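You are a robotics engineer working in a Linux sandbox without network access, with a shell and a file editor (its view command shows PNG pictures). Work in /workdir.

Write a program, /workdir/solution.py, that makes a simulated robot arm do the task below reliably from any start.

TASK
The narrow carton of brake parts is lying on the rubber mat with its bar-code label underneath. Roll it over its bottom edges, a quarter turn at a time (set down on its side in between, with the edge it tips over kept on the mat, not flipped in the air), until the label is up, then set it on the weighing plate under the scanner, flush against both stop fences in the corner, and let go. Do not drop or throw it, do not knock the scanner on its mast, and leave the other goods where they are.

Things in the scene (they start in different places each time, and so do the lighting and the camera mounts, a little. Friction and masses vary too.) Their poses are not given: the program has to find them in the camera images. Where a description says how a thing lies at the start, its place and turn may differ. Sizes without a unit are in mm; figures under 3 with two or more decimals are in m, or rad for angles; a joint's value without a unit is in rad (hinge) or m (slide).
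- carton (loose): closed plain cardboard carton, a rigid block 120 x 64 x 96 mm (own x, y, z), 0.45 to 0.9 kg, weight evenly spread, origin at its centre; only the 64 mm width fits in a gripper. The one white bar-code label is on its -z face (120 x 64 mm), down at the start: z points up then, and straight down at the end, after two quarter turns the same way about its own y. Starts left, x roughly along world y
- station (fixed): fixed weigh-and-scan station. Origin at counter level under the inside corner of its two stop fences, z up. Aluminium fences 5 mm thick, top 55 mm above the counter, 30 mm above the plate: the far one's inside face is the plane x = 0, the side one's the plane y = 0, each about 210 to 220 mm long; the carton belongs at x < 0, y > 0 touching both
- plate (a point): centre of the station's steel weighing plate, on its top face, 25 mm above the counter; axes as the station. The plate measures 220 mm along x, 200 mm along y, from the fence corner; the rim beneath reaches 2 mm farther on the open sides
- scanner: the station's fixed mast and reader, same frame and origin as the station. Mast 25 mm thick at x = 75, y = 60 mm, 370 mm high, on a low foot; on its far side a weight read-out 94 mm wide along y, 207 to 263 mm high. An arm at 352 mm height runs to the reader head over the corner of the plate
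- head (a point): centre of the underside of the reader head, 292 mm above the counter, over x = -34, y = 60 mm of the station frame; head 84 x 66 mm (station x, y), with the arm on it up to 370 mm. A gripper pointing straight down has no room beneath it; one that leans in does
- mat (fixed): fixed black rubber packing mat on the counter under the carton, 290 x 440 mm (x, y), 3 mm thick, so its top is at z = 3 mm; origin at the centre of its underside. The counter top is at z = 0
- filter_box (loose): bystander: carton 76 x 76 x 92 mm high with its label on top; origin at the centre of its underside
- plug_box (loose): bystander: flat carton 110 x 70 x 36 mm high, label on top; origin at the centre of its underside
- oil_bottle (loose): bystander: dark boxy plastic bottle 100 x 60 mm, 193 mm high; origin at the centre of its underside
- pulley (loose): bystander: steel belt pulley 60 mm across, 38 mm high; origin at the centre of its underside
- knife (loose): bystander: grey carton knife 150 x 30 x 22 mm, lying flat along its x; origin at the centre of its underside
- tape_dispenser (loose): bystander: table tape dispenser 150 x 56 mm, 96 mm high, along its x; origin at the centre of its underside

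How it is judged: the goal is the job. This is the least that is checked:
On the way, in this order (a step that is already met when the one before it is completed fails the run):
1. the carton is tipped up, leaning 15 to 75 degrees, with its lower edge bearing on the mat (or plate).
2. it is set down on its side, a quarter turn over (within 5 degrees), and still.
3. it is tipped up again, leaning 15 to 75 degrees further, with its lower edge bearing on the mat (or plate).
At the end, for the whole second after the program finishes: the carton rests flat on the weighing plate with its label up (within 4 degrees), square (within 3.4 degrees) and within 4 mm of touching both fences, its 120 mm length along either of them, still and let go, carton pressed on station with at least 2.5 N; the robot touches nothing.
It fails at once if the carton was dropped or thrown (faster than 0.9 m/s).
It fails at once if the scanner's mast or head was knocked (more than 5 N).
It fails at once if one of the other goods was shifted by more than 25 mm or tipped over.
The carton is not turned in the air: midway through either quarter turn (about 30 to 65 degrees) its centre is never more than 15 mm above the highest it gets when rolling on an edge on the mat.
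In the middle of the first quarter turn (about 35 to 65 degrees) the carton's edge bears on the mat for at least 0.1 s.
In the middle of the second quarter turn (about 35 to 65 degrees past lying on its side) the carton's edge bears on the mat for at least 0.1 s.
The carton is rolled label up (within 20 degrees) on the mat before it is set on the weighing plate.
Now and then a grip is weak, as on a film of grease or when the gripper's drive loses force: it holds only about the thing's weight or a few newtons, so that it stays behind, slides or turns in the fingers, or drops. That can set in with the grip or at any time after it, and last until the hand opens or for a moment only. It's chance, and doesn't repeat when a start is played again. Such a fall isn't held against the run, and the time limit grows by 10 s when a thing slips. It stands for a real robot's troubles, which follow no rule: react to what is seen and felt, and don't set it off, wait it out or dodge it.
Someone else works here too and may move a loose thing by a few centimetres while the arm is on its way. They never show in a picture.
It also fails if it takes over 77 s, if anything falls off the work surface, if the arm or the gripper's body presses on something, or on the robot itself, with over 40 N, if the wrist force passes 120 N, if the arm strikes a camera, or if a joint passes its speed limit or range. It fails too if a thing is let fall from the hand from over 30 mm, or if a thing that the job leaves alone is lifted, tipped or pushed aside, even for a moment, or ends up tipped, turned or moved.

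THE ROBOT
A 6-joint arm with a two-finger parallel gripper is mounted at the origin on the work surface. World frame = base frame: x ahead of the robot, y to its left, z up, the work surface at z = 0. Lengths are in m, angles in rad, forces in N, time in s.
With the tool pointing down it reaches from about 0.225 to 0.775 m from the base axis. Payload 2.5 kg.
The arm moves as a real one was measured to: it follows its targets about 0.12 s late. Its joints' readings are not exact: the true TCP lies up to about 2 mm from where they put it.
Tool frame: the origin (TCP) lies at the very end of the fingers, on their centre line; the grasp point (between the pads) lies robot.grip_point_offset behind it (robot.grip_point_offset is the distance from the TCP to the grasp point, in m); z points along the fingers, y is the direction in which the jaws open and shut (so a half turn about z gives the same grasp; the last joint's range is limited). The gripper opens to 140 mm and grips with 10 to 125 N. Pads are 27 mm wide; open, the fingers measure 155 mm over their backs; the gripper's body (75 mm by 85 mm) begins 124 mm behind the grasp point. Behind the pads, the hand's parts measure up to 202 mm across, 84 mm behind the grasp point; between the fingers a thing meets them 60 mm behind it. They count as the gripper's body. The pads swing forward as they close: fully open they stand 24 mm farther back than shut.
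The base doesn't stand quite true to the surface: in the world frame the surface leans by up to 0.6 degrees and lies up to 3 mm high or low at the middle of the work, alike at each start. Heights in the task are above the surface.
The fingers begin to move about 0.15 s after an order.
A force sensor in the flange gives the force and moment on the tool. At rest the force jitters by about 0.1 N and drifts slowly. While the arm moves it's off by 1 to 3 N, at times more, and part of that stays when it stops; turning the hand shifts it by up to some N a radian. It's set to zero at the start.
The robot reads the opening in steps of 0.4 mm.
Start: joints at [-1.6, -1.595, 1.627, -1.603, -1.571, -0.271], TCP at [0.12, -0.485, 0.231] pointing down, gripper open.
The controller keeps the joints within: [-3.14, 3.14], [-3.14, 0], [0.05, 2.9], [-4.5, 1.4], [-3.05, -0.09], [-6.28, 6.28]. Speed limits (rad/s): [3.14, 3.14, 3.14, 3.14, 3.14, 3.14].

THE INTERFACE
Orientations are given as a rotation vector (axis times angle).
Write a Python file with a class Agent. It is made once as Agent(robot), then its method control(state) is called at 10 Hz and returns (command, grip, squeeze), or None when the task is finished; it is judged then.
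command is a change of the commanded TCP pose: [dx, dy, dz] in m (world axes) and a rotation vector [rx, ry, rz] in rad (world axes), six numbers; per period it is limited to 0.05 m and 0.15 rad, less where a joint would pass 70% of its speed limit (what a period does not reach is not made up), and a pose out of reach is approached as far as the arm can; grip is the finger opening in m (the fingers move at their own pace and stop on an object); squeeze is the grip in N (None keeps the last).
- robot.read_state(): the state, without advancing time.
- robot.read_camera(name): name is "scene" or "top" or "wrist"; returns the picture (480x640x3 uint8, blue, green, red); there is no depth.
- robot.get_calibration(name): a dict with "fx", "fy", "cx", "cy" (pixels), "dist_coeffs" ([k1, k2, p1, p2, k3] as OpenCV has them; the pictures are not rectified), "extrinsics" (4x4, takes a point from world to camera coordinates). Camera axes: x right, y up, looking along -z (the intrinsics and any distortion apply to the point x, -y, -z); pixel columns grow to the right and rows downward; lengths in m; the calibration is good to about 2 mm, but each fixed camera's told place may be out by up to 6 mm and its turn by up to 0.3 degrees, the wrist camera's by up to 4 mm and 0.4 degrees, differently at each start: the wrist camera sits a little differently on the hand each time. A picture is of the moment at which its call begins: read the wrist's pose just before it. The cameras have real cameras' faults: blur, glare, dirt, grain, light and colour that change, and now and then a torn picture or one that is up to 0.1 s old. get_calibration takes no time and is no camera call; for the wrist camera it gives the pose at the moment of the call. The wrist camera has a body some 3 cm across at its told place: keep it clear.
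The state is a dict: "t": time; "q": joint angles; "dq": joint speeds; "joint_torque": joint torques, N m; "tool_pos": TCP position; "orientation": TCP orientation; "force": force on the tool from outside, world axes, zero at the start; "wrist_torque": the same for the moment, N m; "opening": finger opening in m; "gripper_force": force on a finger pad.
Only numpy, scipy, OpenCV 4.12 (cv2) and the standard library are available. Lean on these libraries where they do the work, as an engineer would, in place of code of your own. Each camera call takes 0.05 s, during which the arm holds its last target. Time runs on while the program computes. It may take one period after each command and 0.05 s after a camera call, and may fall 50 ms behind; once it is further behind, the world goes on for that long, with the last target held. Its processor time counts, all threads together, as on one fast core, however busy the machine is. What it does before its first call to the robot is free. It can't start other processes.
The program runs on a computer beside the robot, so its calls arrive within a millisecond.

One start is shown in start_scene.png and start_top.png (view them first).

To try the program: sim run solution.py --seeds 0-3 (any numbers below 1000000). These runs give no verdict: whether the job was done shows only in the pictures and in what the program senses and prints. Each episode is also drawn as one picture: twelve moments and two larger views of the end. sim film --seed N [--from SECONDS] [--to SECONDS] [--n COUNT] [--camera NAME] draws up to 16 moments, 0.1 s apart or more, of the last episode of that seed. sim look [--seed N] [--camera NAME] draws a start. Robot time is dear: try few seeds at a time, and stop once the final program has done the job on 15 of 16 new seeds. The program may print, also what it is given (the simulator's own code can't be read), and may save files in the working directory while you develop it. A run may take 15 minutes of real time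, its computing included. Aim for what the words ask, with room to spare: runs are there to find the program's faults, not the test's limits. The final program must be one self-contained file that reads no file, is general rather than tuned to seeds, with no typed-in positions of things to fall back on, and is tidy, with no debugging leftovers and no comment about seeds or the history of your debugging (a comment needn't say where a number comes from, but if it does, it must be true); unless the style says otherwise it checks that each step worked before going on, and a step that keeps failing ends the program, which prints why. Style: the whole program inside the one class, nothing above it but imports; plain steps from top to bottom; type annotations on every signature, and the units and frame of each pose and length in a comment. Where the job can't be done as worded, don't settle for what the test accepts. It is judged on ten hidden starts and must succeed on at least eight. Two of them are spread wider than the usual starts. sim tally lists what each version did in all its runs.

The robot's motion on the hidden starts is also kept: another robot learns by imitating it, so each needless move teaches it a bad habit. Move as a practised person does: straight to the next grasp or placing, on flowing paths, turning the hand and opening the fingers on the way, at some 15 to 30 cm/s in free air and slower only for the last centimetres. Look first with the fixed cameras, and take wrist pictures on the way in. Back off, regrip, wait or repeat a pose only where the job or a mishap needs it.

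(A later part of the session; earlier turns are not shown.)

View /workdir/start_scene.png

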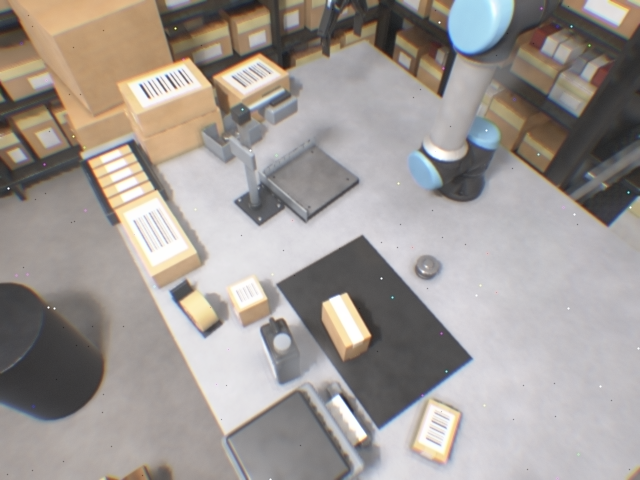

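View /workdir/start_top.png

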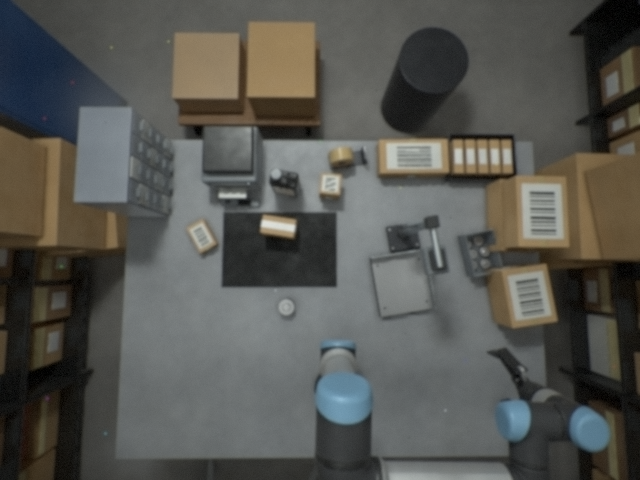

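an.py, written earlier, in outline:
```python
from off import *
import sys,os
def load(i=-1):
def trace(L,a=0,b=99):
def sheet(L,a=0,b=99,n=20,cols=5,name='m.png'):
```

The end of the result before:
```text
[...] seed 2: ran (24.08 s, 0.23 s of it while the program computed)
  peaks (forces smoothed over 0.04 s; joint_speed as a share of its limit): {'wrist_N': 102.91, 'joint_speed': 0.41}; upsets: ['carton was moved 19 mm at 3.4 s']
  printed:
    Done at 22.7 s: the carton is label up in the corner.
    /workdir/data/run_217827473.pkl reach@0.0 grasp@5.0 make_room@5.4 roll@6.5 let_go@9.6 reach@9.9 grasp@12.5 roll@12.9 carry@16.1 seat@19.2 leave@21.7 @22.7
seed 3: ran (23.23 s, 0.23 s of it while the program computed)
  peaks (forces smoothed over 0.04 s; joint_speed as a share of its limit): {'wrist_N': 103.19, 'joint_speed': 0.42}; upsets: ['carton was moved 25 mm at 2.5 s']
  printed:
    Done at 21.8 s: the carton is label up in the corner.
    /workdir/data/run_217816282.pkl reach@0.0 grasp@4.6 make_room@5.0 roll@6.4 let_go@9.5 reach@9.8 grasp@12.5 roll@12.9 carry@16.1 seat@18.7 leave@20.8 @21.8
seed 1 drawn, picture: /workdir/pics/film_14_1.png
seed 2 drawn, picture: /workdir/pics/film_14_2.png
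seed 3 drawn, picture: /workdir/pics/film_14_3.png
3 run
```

```bash
cd /workdir; python3 - <<'E'
from an import *
for r in (217821808,217827473,217816282):
    L=load(r);print(r,[(round(s['st']['t'],1),s['ph'],s['st']['force'].round().tolist()) for s in L['steps'] if np.linalg.norm(s['st']['force'])>24])
trace(load(217827473),18.6,22); fits(load(217827473))
sheet(load(217827473))
E
```

View /workdir/pics/film_14_3.png

View /workdir/m.png

```text
217821808 [(6.2, 'roll', [-7.0, -1.0, 26.0]), (9.3, 'let_go', [-13.0, -6.0, 30.0]), (9.4, 'let_go', [-15.0, -7.0, 33.0]), (19.5, 'seat', [-27.0, 8.0, 15.0]), (19.6, 'seat', [-52.0, 15.0, 24.0])]
217827473 [(9.6, 'let_go', [-9.0, -6.0, 25.0]), (9.8, 'let_go', [-10.0, -6.0, 26.0]), (20.3, 'seat', [-60.0, 27.0, 47.0]), (20.4, 'seat', [-50.0, 34.0, 49.0])]
217816282 [(19.7, 'seat', [-53.0, 25.0, 55.0]), (19.8, 'seat', [-60.0, 33.0, 43.0])]
18.68 carry/follow_loade [ 507.7 -324.6  101. ] [-3.1 34.7  1. ] lean35 F [-1.3 -0.5 -4.7] o61.5 g101 c0
18.78 carry/follow_loade [ 510.  -334.9  100.1] [-4.4 27.5  1.2] lean35 F [-1.2  0.2 -4.4] o61.5 g101 c53
18.93 carry/follow_loade [ 512.5 -341.6   99.3] [-5.  17.6  1. ] lean35 F [-2.1  0.1 -4.8] o61.5 g101 c0
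19.03 carry/follow_loade [ 514.3 -345.1   98.7] [-4.9 12.3  0.9] lean35 F [-2.7 -0.4 -5.6] o61.5 g101 c0
19.13 carry/follow_loade [ 514.8 -345.9   98.6] [-3.1  6.1  0.3] lean35 F [-1.7 -1.  -5.3] o61.5 g101 c0
19.23 seat               [ 516.4 -347.4   97. ] [-3.   3.7  1.3] lean35 F [-1.7 -1.  -5.1] o61.5 g101 c31
19.38 seat               [ 518.1 -349.    95.4] [-3.4  3.3  2.3] lean35 F [-1.8 -0.4 -5.3] o61.5 g101 c0
19.48 seat               [ 519.7 -350.6   93.8] [-3.7  3.5  2.7] lean35 F [-2.2 -0.1 -5.5] o61.5 g101 c1
19.58 seat               [ 521.3 -352.2   92.2] [-3.8  3.6  2.8] lean35 F [-3.  -0.3 -5.1] o61.5 g101 c0
19.68 seat               [ 522.9 -353.7   90.6] [-3.8  3.6  2.8] lean35 F [-2.4 -0.8 -5.2] o61.5 g101 c0
19.78 seat               [ 524.5 -355.3   89. ] [-3.8  3.6  2.8] lean35 F [-2.1 -0.6 -4.8] o61.5 g101 c0
19.88 seat               [ 526.2 -356.9   87.4] [-3.8  3.6  2.8] lean35 F [-2.7 -0.3 -5. ] o61.5 g101 c0
19.98 seat               [ 527.8 -358.5   85.8] [-3.8  3.6  2.8] lean35 F [-2.2 -0.3 -5.4] o61.5 g101 c0
20.08 seat               [ 529.4 -360.1   84.2] [-3.8  3.6  2.8] lean35 F [-2.6 -0.7 -5.3] o61.5 g101 c0
20.18 seat               [ 531.  -361.6   82.6] [-3.8  3.6  2.9] lean35 F [-2.7 -0.1 -5.1] o61.5 g101 c1
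20.28 seat               [ 522.8 -363.3   81. ] [5.9 3.9 3.2] lean35 F [-59.8  27.   47.4] o61.5 g107 c0
20.38 seat               [ 522.8 -364.9   90.6] [ 5.7  4.5 -6.5] lean35 F [-50.2  33.6  49.5] o61.5 g108 c1
20.48 seat               [ 522.8 -366.5   90.6] [ 2.8  3.6 -5.8] lean35 F [-0.   0.1 -0.3] o61.5 g101 c0
20.58 seat               [ 522.8 -368.1   90.6] [ 0.1  3.6 -2.8] lean35 F [-2.1 -0.5 -5.1] o61.5 g101 c0
20.68 seat               [ 522.9 -369.7   90.6] [-0.2  3.6 -0.9] lean35 F [-1.8 -0.1 -5.2] o61.5 g101 c0
20.78 seat               [ 522.9 -371.3   90.6] [-0.3  3.7 -0.7] lean35 F [-2.4  3.7 -4.2] o61.5 g101 c0
20.88 seat               [ 522.8 -366.6   90.6] [-0.  -1.5 -0.9] lean35 F [-4.2 12.2 -1.4] o61.5 g102 c0
20.98 seat/lower         [ 522.8 -366.6   89.6] [ 0.1 -1.4 -0.1] lean35 F [-1.6  9.  -4.5] o61.5 g102 c0
21.08 seat/lower         [ 522.8 -366.6   88.4] [-0.2 -0.6  1.3] lean35 F [-1.8  0.3 -5. ] o61.2 g102 c0
21.18 seat/lower         [ 522.8 -366.6   87.2] [-0.3  0.   1.9] lean35 F [-2.5 -0.2 -5. ] o61.2 g102 c0
21.28 seat/lower         [ 522.8 -366.6   86. ] [-0.3  0.2  1.9] lean35 F [-2.4 -0.2 -5.2] o61.2 g102 c0
21.38 seat/lower         [ 522.8 -366.6   84.8] [-0.3  0.2  1.9] lean35 F [-1.8 -0.4 -5.4] o61.2 g102 c0
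21.48 seat/lower         [ 522.8 -366.6   83.6] [-0.3  0.2  1.9] lean35 F [-2.1 -0.6 -4.8] o61.2 g102 c3
21.58 seat/lower         [ 522.8 -366.6   84.8] [-0.2  0.2 -0.3] lean35 F [-3.1  0.5  0.5] o61.5 g102 c0
21.68 leave/let_go       [ 522.8 -366.6   84.8] [ 0.1  0.1 -0.4] lean35 F [-5.   1.7  6. ] o61.5 g103 c31
21.83 leave/let_go       [ 522.8 -366.6   84.8] [-0.1  0.1 -0.3] lean35 F [-2.4 -0.2 -0.9] o61.2 g102 c1
21.93 leave/follow       [ 518.3 -366.6   89. ] [ 4.4  0.2 -4.4] lean35 F [-1.7 -1.1  0. ] o71.2 g0 c0
0.00 n2 q0.93 [520.7 344.5  51.8] [-74.3   0. ] hand [-709.8 -588.1  179.3] 180.0
0.00 n2 q0.93 [520.8 344.5  51.9] [-74.4   0. ] hand [-709.8 -588.1  179.3] 180.0
3.17 n1 q1.00 [516.8 344.8  52.5] [-74.2   0. ] hand [-195.1 -137.5   84.9] 207.4
3.52 n1 q1.00 [532.3 337.   53.1] [-74.2   0. ] hand [-134.2 -100.    95. ] 214.5
3.52 n1 q1.00 [533.5 336.6  53.8] [-74.2   0. ] hand [-125.   -92.8   95.3] 215.7
3.92 n1 q0.57 [529.2 327.8  53.3] [-74.8   0. ] hand [-80.9 -35.2  90.8] 221.6
3.92 n1 q0.57 [529.2 327.3  50.9] [-74.6   0. ] hand [-82.1 -35.   92.9] 221.6
3.92 n1 q0.57 [529.2 327.3  50.9] [-74.6   0. ] hand [-82.1 -35.   92.9] 221.6
4.33 n1 q1.00 [530.  327.6  51.9] [-74.5   0. ] hand [-28.3  -5.4  55.5] 224.9
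4.68 n1 q0.93 [530.3 327.2  50.3] [-74.7   0. ] hand [ 0.5 -0.6 22.4] 225.0
5.43 n1 q0.69 [529.9 326.6  49.7] [-74.7   1.4] hand [ 7.5  0.8 12.8] 226.4
5.88 n1 q0.79 [534.5 329.6  57. ] [-82.4   2.3] hand [ 5.4  0.9 14.5] 227.2
6.93 n1 q0.74 [539.3 327.5  55.2] [-90.1   6.7] hand [ 5.7  0.9 14.3] 226.6
7.38 n1 q0.77 [539.6 312.2  68.4] [-90.2  22.3] hand [ 5.7  0.8 14. ] 227.0
7.83 n1 q0.81 [539.7 293.1  76.6] [-90.2  38.4] hand [ 5.7  0.9 14.3] 227.0
8.28 n1 q0.80 [539.9 272.3  80.1] [-90.2  54.5] hand [ 5.8  0.8 14. ] 227.2
8.73 n1 q0.80 [540.1 251.2  77.1] [-90.1  70.1] hand [ 6.1  0.8 14.1] 226.8
9.18 n1 q0.75 [539.5 234.6  69. ] [-90.   84.5] hand [ 5.7  1.1 15. ] 226.5
9.63 n1 q0.75 [539.8 227.5  65.9] [-90.1  91.9] hand [ 5.7  0.9 14. ] 227.2
10.08 n1 q0.88 [538.9 228.3  65.7] [-89.3  90. ] hand [ 3.7  0.9 14. ] 226.6
10.43 n1 q0.77 [539.1 228.9  65.1] [-89.8  90. ] hand [ 4.7 -0.7 13.1] 238.4
10.78 n1 q0.79 [538.9 229.   64.1] [-89.8  90. ] hand [ 4.5 -0.7 13.8] 257.0
11.13 n1 q1.00 [538.9 228.4  63.3] [-90.1  90. ] hand [ 3.2 -0.6 14. ] -84.2
11.48 n1 q1.00 [538.8 227.8  62.7] [-89.9  90. ] hand [ 1.9 -0.6 13.5] -65.3
11.83 n1 q1.00 [538.5 227.6  61.9] [-89.8  90. ] hand [ 1.4 -0.2 13.1] -47.8
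12.18 n1 q0.89 [538.4 226.6  61.1] [-90.  90.] hand [ 2.2  0.1 13.8] -37.5
12.93 n1 q0.79 [537.9 225.5  60.7] [-90.1  91.6] hand [ 2.4  0.8 14.1] -33.4
13.38 n1 q0.82 [537.8 220.3  64.4] [-90.2  96.6] hand [ 2.5  0.8 14. ] -33.6
13.83 n1 q0.80 [538.  202.7  73.7] [-90.3 111.6] hand [ 2.3  0.7 13.5] -33.7
14.28 n1 q0.87 [538.1 181.8  77.2] [-90.2 128.3] hand [ 2.1  0.9 14.3] -33.2
14.73 n1 q0.87 [538.3 161.2  75.4] [-90.2 144.3] hand [ 1.9  0.9 14.5] -33.1
15.18 n1 q0.88 [538.4 141.7  68.2] [-90.1 160.3] hand [ 1.9  1.  14.5] -33.2
15.63 n1 q0.86 [538.7 126.2  57.2] [-90.1 175. ] hand [ 1.9  0.9 14.5] -33.1
16.08 n1 q0.87 [538.7 120.4  51.7] [-90.1 181.3] hand [ 2.1  0.9 14.4] -33.4
16.53 n1 q0.88 [536.5 113.1  76.2] [-90.1 180.9] hand [ 2.5  1.  14.5] -34.1
16.98 n1 q0.89 [531.8  47.6  90.7] [-108.7  181.7] hand [ 3.   1.1 14.4] -33.3
17.43 n1 q0.65 [524.8 -41.7  91.3] [-130.2  181.6] hand [ 2.7  1.  13.7] -33.3
17.88 n1 q0.58 [ 516.7 -131.9   91.2] [-146.4  182.1] hand [ 3.1  1.1 13.6] -32.9
18.33 n1 q0.65 [ 509.9 -222.4   90.5] [-161.7  182. ] hand [ 3.5  1.2 13.3] -32.9
18.78 n1 q0.76 [ 512.1 -305.7   87.4] [-175.9  182.6] hand [ 2.5  1.2 15.2] -32.4
19.23 n1 q0.77 [ 520.5 -342.3   83.8] [-179.3  182.6] hand [ 2.5  1.3 15.9] -32.3
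21.68 n1 q0.77 [ 530.  -365.1   70.3] [-179.4  181.7] hand [ 2.2  1.3 15.7] -33.3
22.73 n1 q0.76 [ 529.  -365.1   71.8] [-179.6  180. ] hand [-14.5   1.6  91.2] -35.0
```

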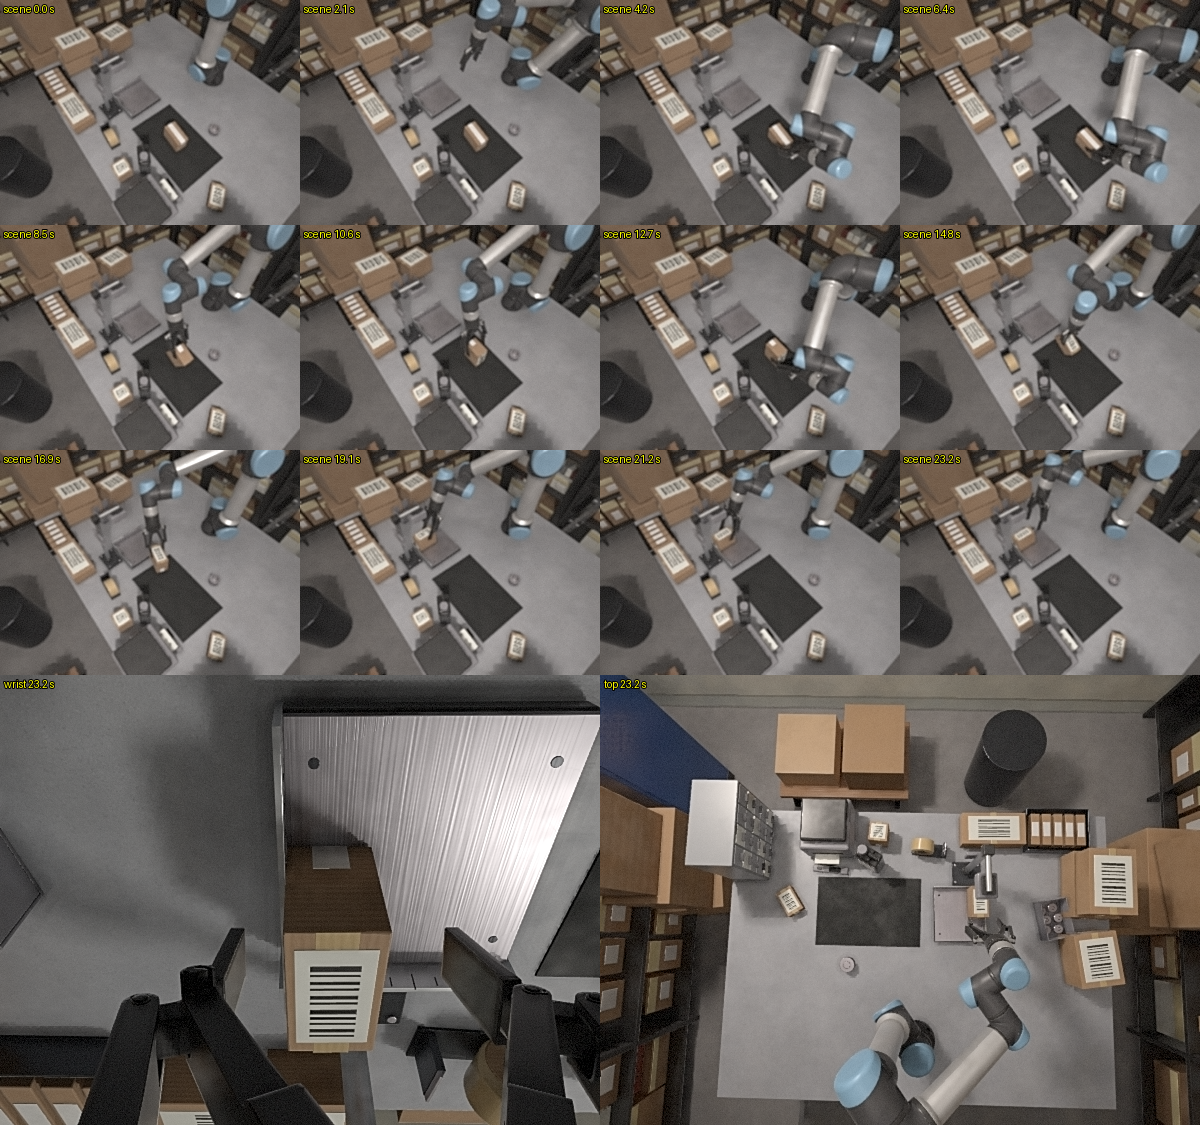

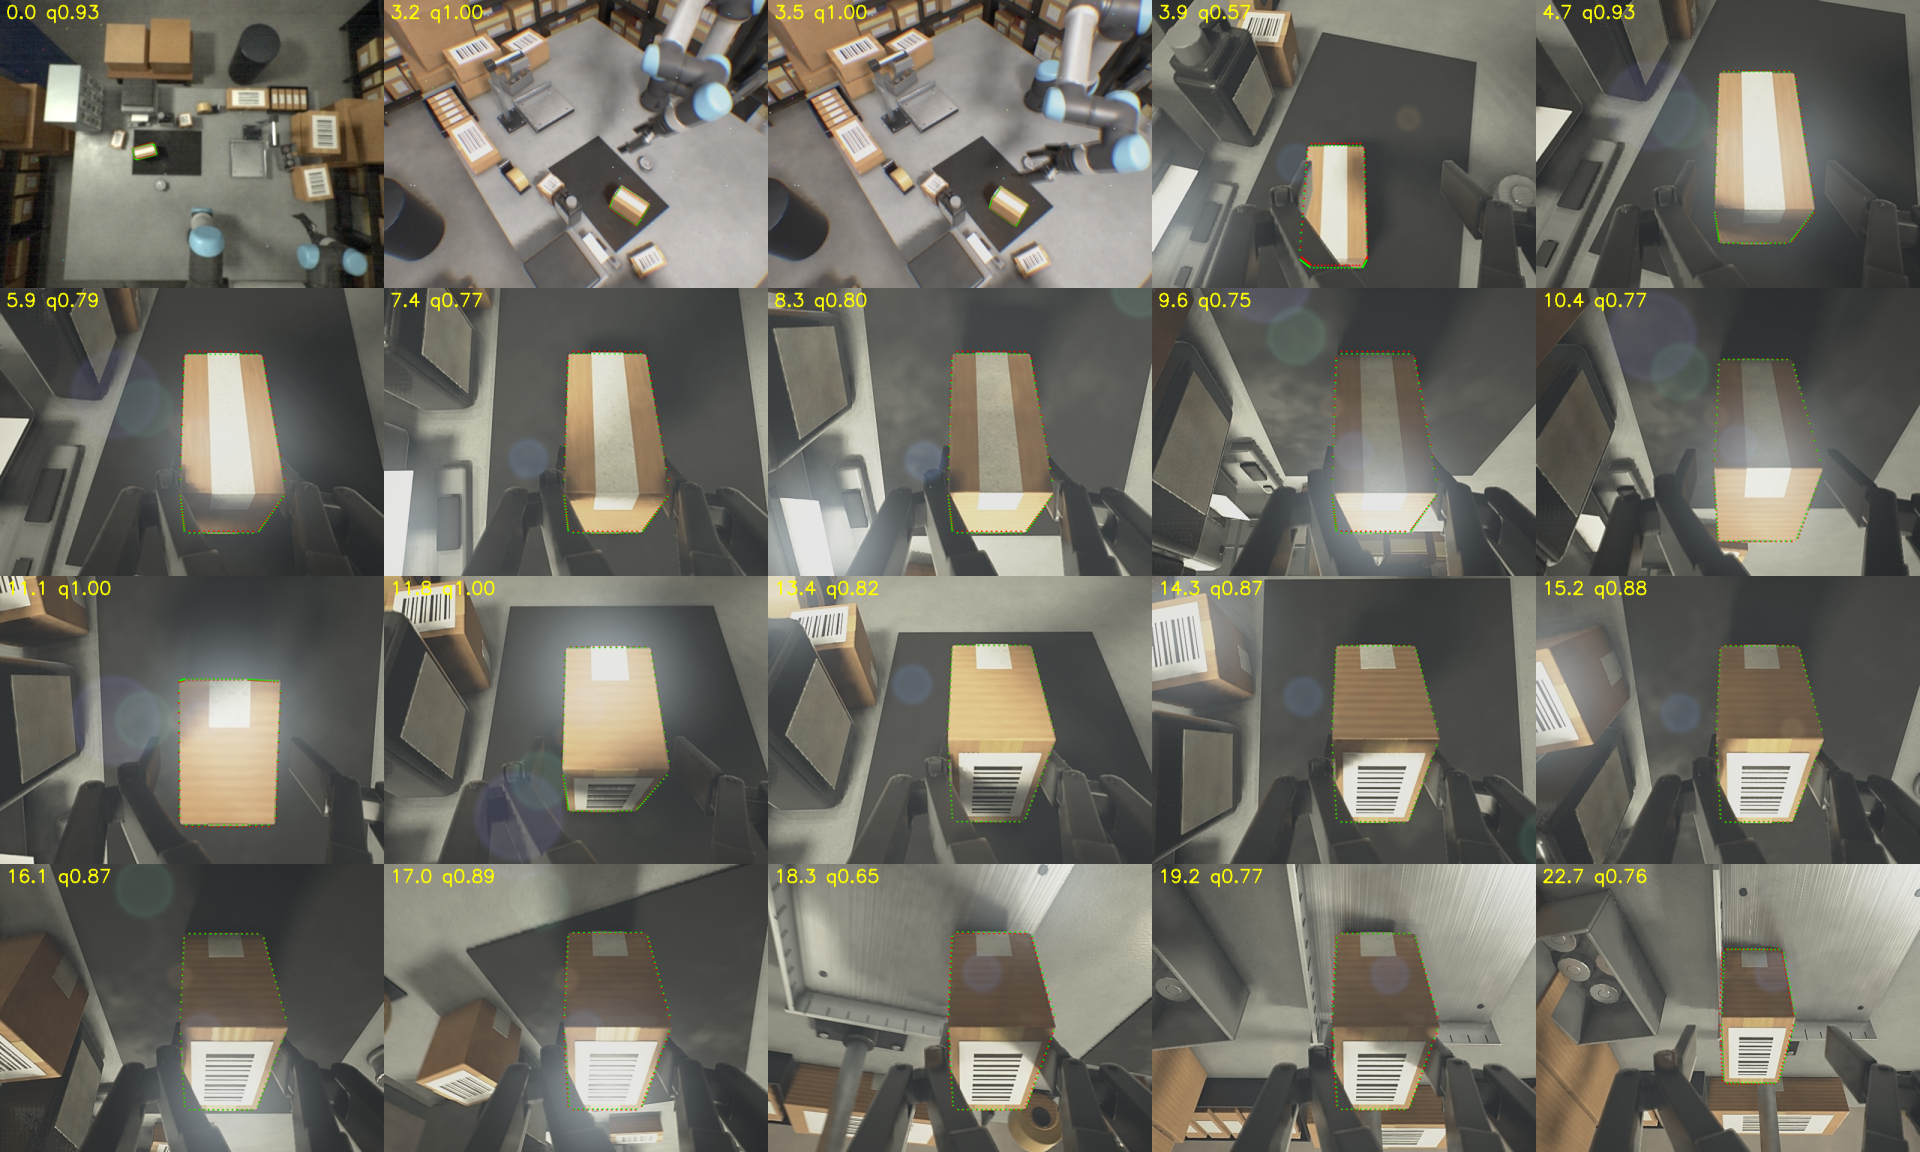

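```bash
cd /workdir; python3 - <<'E'
from an import *
L=load(217821808);trace(L,4.2,9.7);trace(L,19.2,20.9)
from scipy.signal import find_peaks
for r in (217278891,217821808,217827473,217816282):
    L=load(r);o=[]
    for f in L['fits']:
        if f['doubt'][1]==.004:
            v=L['views'][f['views'][0]]
            p=A.sample(v['image'][...,0],A.project(v,A.apply(f['c'],np.linspace((-.045,0,-.048),(.045,0,-.048),180))))
            o.append(len(find_peaks(-np.log(p+8),prominence=.2)[0]))
    print(r,o, [round(f['q'],2) for f in L['fits']])
E
```

```text
4.23 grasp              [469.  172.5  51.9] [0.5 1.8 0.4] lean-45 F [-0.4  2.3  1.2] o100.0 g0 c0
4.33 grasp              [469.  172.5  51.9] [0.1 0.5 0. ] lean-45 F [-0.9  2.8  1.7] o100.0 g0 c0
4.43 grasp              [469.  172.5  51.9] [0.  0.1 0. ] lean-45 F [-1.   2.7  1.2] o90.3 g0 c0
4.53 grasp              [469.  172.5  51.9] [-0.2  0.1 -0. ] lean-45 F [-17.1   7.4   9.4] o65.3 g6 c0
4.63 make_room/follow_l [469.1 174.8  56.1] [-0.3 -2.  -3.9] lean-45 F [-3.2  6.4  8. ] o62.3 g100 c97
4.78 make_room/follow_l [469.5 183.7  60. ] [ -0.7 -10.7  -7.5] lean-45 F [-0.5  2.5 -4.6] o62.3 g101 c1
4.88 make_room/follow_l [470.1 198.3  62.5] [ -1.2 -22.5  -7.2] lean-45 F [-0.5  1.1 -3.5] o62.3 g101 c0
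4.98 make_room/follow_l [470.9 217.9  63.7] [ -1.6 -34.1  -4.8] lean-45 F [-1.4  0.3 -2.5] o62.3 g101 c0
5.08 make_room/follow_l [471.8 238.7  63.9] [ -1.8 -41.2  -2.4] lean-45 F [-1.2  2.3 -3.2] o62.3 g101 c46
5.23 make_room/follow_l [472.5 256.1  63.5] [ -1.6 -37.2  -0.2] lean-45 F [ -0.5  14.  -11.3] o62.3 g106 c0
5.33 make_room/follow_l [473.1 270.2  62.6] [ -1.4 -34.2   0.8] lean-45 F [-1.3  2.1 -3.5] o62.3 g104 c0
5.43 make_room/follow_l [473.5 280.9  61.2] [ -1.1 -27.8   1.8] lean-45 F [-0.7  1.7 -3. ] o62.3 g104 c1
5.53 make_room/follow_l [473.8 288.1  59.3] [ -0.8 -20.8   3.1] lean-45 F [-0.2  0.7  1.4] o62.3 g104 c39
5.68 make_room/follow_l [474.  291.4  56.9] [ -0.4 -11.5   4.5] lean-45 F [-1.4 -3.   6.1] o62.3 g105 c0
5.78 make_room/follow_l [474.  291.7  55.9] [-0.  -6.3  4.3] lean-45 F [-2.2 -6.2 11.6] o62.3 g105 c0
5.88 make_room/lower    [474.  291.7  54.9] [ 0.  -2.5  3.3] lean-45 F [-2.6 -3.6  8.5] o62.3 g105 c1
5.98 make_room/lower    [474.  291.7  53.7] [-0.  -1.3  3.1] lean-45 F [-4.1 -1.9 11.1] o62.3 g105 c0
6.08 make_room/lower    [474.  291.7  54.9] [ 0.1 -0.8  1.3] lean-45 F [-5.4 -1.6 21.9] o62.3 g106 c0
6.18 roll               [474.  290.9  56.6] [ 0.1 -0.  -0.5] lean-45 F [-6.6 -1.  25.8] o62.3 g106 c2
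6.28 roll               [474.  289.3  59. ] [ 0.   1.6 -2.8] lean-45 F [-4.2  0.1 13.3] o62.3 g105 c1
6.38 roll               [474.  286.7  62.3] [-0.   3.4 -5.1] lean-44 F [-3.4 -1.5 10.2] o62.3 g105 c0
6.48 roll               [474.  283.1  66.5] [ 0.   5.4 -7.2] lean-43 F [-1.6 -1.9  8.8] o62.3 g105 c0
6.58 roll               [474.  278.6  71. ] [ 0.1  7.4 -8.5] lean-40 F [-2.2 -1.2 10.2] o62.3 g105 c20
6.73 roll               [474.  273.8  75.2] [ 0.1  7.9 -7.9] lean-36 F [-1.7 -1.9  9.9] o62.3 g105 c0
6.83 roll               [474.  268.8  79. ] [ 0.2  9.2 -8. ] lean-33 F [-1.7 -1.4  9.6] o62.3 g105 c0
6.93 roll               [474.  263.6  82.5] [ 0.2  9.8 -7.3] lean-29 F [-1.7 -2.4 11. ] o62.3 g105 c0
7.03 roll               [474.  258.1  85.7] [ 0.3 10.2 -6.6] lean-25 F [-0.9 -3.5 10.9] o62.3 g105 c26
7.18 roll               [474.  252.4  88.4] [ 0.4  9.6 -5.1] lean-20 F [-1.8 -3.7  9.9] o62.3 g105 c0
7.28 roll               [474.  246.5  90.7] [ 0.4 10.8 -4.9] lean-17 F [-1.2 -6.2 12.5] o62.3 g106 c2
7.38 roll               [474.  240.5  92.7] [ 0.5 11.1 -4.1] lean-13 F [-1.8 -6.9 13.3] o62.3 g106 c2
7.48 roll               [474.  234.4  94.3] [ 0.5 11.3 -3.3] lean-9 F [-0.9 -7.4 14. ] o62.3 g106 c21
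7.63 roll               [474.  228.2  95.4] [ 0.6 10.4 -2. ] lean-4 F [-0.7 -8.8 11.4] o62.3 g106 c0
7.73 roll               [474.  222.   96.1] [ 0.6 11.3 -1.5] lean-1 F [ -1.1 -10.8  14.1] o62.3 g106 c0
7.83 roll               [474.  215.7  96.4] [ 0.7 11.4 -0.8] lean3 F [ -1.8 -11.4  14.2] o62.3 g106 c0
7.93 roll               [474.  209.4  96.2] [ 0.8 11.6  0.2] lean7 F [ -0.4 -12.2  13.2] o62.3 g106 c53
8.08 roll               [474.  203.2  95.4] [ 0.6 11.   1.3] lean12 F [ 0.2 -6.3  6.6] o62.3 g106 c0
8.18 roll               [474.  197.1  94.1] [ 0.5 12.   2.1] lean15 F [ 0.9 -8.2  6.8] o62.3 g106 c0
8.28 roll               [474.  191.1  92.5] [ 0.6 11.9  3. ] lean19 F [ 0.3 -9.6  8.5] o62.3 g106 c0
8.38 roll               [474.  185.2  90.4] [ 0.4 12.   3.8] lean23 F [ 1.5 -5.9  4.5] o62.3 g105 c29
8.53 roll               [474.  180.   87.8] [ 0.1 10.4  4.3] lean28 F [-0.3 -1.6 -2.3] o62.3 g105 c0
8.63 roll               [474.  175.7  85.5] [-0.1 10.   4.7] lean31 F [ 0.4 -3.2 -1.1] o62.3 g105 c1
8.73 roll               [474.  172.4  83.4] [-0.   8.1  4.5] lean35 F [ 0.7 -5.6 -0.4] o62.3 g105 c0
8.83 roll               [474.  170.   81.7] [0.1 6.1 3.9] lean38 F [-1.1 -7.4  1.6] o62.3 g105 c20
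8.98 roll               [474.  168.3  80.4] [0.1 3.7 2.9] lean41 F [-0.6 -3.5 -2.5] o62.3 g105 c0
9.08 roll               [474.  167.5  79.6] [0.1 2.6 2.3] lean43 F [-0.4 -5.6 -1.1] o62.3 g105 c0
9.18 roll               [474.  167.3  79.6] [0.2 1.  1.2] lean44 F [-5.7 -9.7 10.5] o62.3 g106 c0
9.28 let_go             [474.  167.3  79.6] [0.4 0.5 1.3] lean45 F [-13.3  -6.1  29.8] o62.3 g107 c22
9.43 let_go             [474.  167.3  79.6] [0.4 0.2 1.4] lean45 F [-14.7  -6.6  33. ] o62.3 g107 c0
9.53 reach              [474.  167.5  79.7] [ 0.2 -0.2  0.5] lean45 F [-1.  -0.4 -2.9] o72.0 g0 c13
9.63 reach              [474.  167.9  79.9] [-0.  -0.6 -0.3] lean45 F [-0.7 -1.1 -2.9] o97.0 g0 c0
19.28 seat               [ 539.7 -288.2   84.2] [-4.4  3.   2.8] lean35 F [-5.3  1.1 -7.6] o61.2 g101 c0
19.38 seat               [ 541.6 -289.5   87.3] [-4.3  3.  -1.8] lean35 F [-7.5  2.7  0.4] o61.2 g102 c1
19.48 seat               [ 543.4 -290.8   87.3] [-4.   2.7 -1.7] lean35 F [-27.    7.8  15. ] o61.2 g103 c0
19.58 seat               [ 536.5 -293.7   87.3] [ 3.7  4.8 -1.3] lean35 F [-52.1  15.   23.6] o61.5 g105 c0
19.68 seat               [ 536.7 -295.2   87.3] [ 3.4  4.9 -1. ] lean35 F [-12.1   1.9  -8.3] o61.2 g102 c0
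19.78 seat               [ 537.  -296.8   87.3] [ 0.7  3.8 -0.6] lean35 F [-6.1  0.1 -7.1] o61.2 g101 c0
19.88 seat               [ 537.3 -298.4   87.3] [-0.7  3.6 -0.7] lean35 F [-5.7  0.7 -7.6] o61.2 g101 c0
19.98 seat               [ 537.6 -300.    87.3] [-0.9  3.6 -0.6] lean35 F [-6.   1.2 -7.2] o61.2 g101 c0
20.08 seat               [ 537.9 -301.5   87.3] [-1.   3.6 -0.6] lean35 F [-6.3  1.1 -7.4] o61.2 g101 c1
20.18 seat               [ 537.3 -298.    87.3] [-0.1 -1.  -0.8] lean35 F [-8.6  8.3 -5. ] o61.2 g102 c0
20.28 seat/lower         [ 537.3 -298.    86.3] [ 0.2 -1.   0. ] lean35 F [-6.3  7.3 -7.4] o61.2 g102 c0
20.38 seat/lower         [ 537.3 -298.    85.1] [-0.2 -0.4  1.3] lean35 F [-5.4  1.4 -7.1] o61.2 g102 c0
20.48 seat/lower         [ 537.3 -298.    83.9] [-0.3  0.1  1.8] lean35 F [-6.   1.2 -5.9] o61.2 g102 c0
20.58 seat/lower         [ 537.3 -298.    85.1] [ 0.1 -0.1  0.4] lean35 F [-9.   2.8  5.9] o61.2 g103 c0
20.68 leave/let_go       [ 537.3 -298.    85.1] [ 0.4 -0.3  0.3] lean35 F [-9.2  3.1  9.1] o61.2 g103 c26
20.83 leave/let_go       [ 537.3 -298.    85.1] [ 0.2 -0.2  0.4] lean35 F [-5.  -0.   0.9] o61.2 g102 c0
217278891 [0, 1, 0, 0, 0, 1, 0, 0, 0, 0, 0, 0, 0, 0, 0, 0, 0, 0, 0, 0, 0, 0, 0, 0, 0, 0, 0, 0] [0.98, 0.81, 1.0, 0.93, 0.74, 0.73, 0.8, 0.77, 0.64, 0.52, 0.54, 0.55, 0.52, 0.5, 0.3, 0.5, 0.5, 0.55, 0.45, 0.48, 0.49, 0.45, 0.45, 0.48, 0.29, 0.45, 1.0, 1.0, 1.0, 0.87, 0.99, 0.9, 0.83, 0.82, 0.8, 0.77, 0.88, 0.98, 0.99, 0.89, 0.96, 1.0, 0.76, 0.76, 0.81, 0.85, 0.88, 0.88, 0.85, 0.85, 0.83, 0.77, 0.76, 0.68, 0.79, 0.79, 0.76, 0.81, 0.7, 0.74, 0.77]
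217821808 [0, 0, 1, 0, 2, 1, 0, 1, 0, 0, 11, 11, 11, 12, 11, 11, 11, 11, 12, 11, 11, 11, 12, 11, 11] [1.0, 0.99, 1.0, 1.0, 0.73, 0.87, 1.0, 0.8, 0.77, 0.77, 0.8, 0.8, 0.8, 0.81, 0.79, 0.79, 0.63, 0.85, 0.88, 0.93, 1.0, 1.0, 0.95, 0.94, 0.83, 0.85, 0.86, 0.86, 0.87, 0.87, 0.87, 0.9, 0.9, 0.85, 0.92, 0.9, 0.9, 0.89, 0.82, 0.9]
217827473 [0, 0, 0, 1, 0, 0, 0, 0, 0, 11, 11, 11, 11, 10, 11, 10, 10, 3, 4, 11, 12, 11, 11, 11, 11] [0.93, 0.93, 1.0, 1.0, 1.0, 0.57, 0.57, 0.57, 1.0, 0.93, 0.69, 0.79, 0.74, 0.77, 0.81, 0.8, 0.8, 0.75, 0.75, 0.88, 0.77, 0.79, 1.0, 1.0, 1.0, 0.89, 0.79, 0.82, 0.8, 0.87, 0.87, 0.88, 0.86, 0.87, 0.88, 0.89, 0.65, 0.58, 0.65, 0.76, 0.77, 0.77, 0.76]
217816282 [1, 0, 0, 1, 1, 0, 0, 1, 0, 0, 12, 12, 11, 11, 11, 12, 11, 11, 11, 11, 12, 12, 11, 12] [1.0, 1.0, 1.0, 1.0, 1.0, 0.79, 1.0, 1.0, 0.77, 0.79, 0.8, 0.77, 0.75, 0.79, 0.8, 0.77, 0.76, 0.69, 0.9, 0.92, 0.93, 1.0, 1.0, 0.96, 0.94, 0.76, 0.81, 0.81, 0.8, 0.85, 0.85, 0.85, 0.83, 0.85, 0.86, 0.8, 0.8, 0.75, 0.75, 0.9]
```

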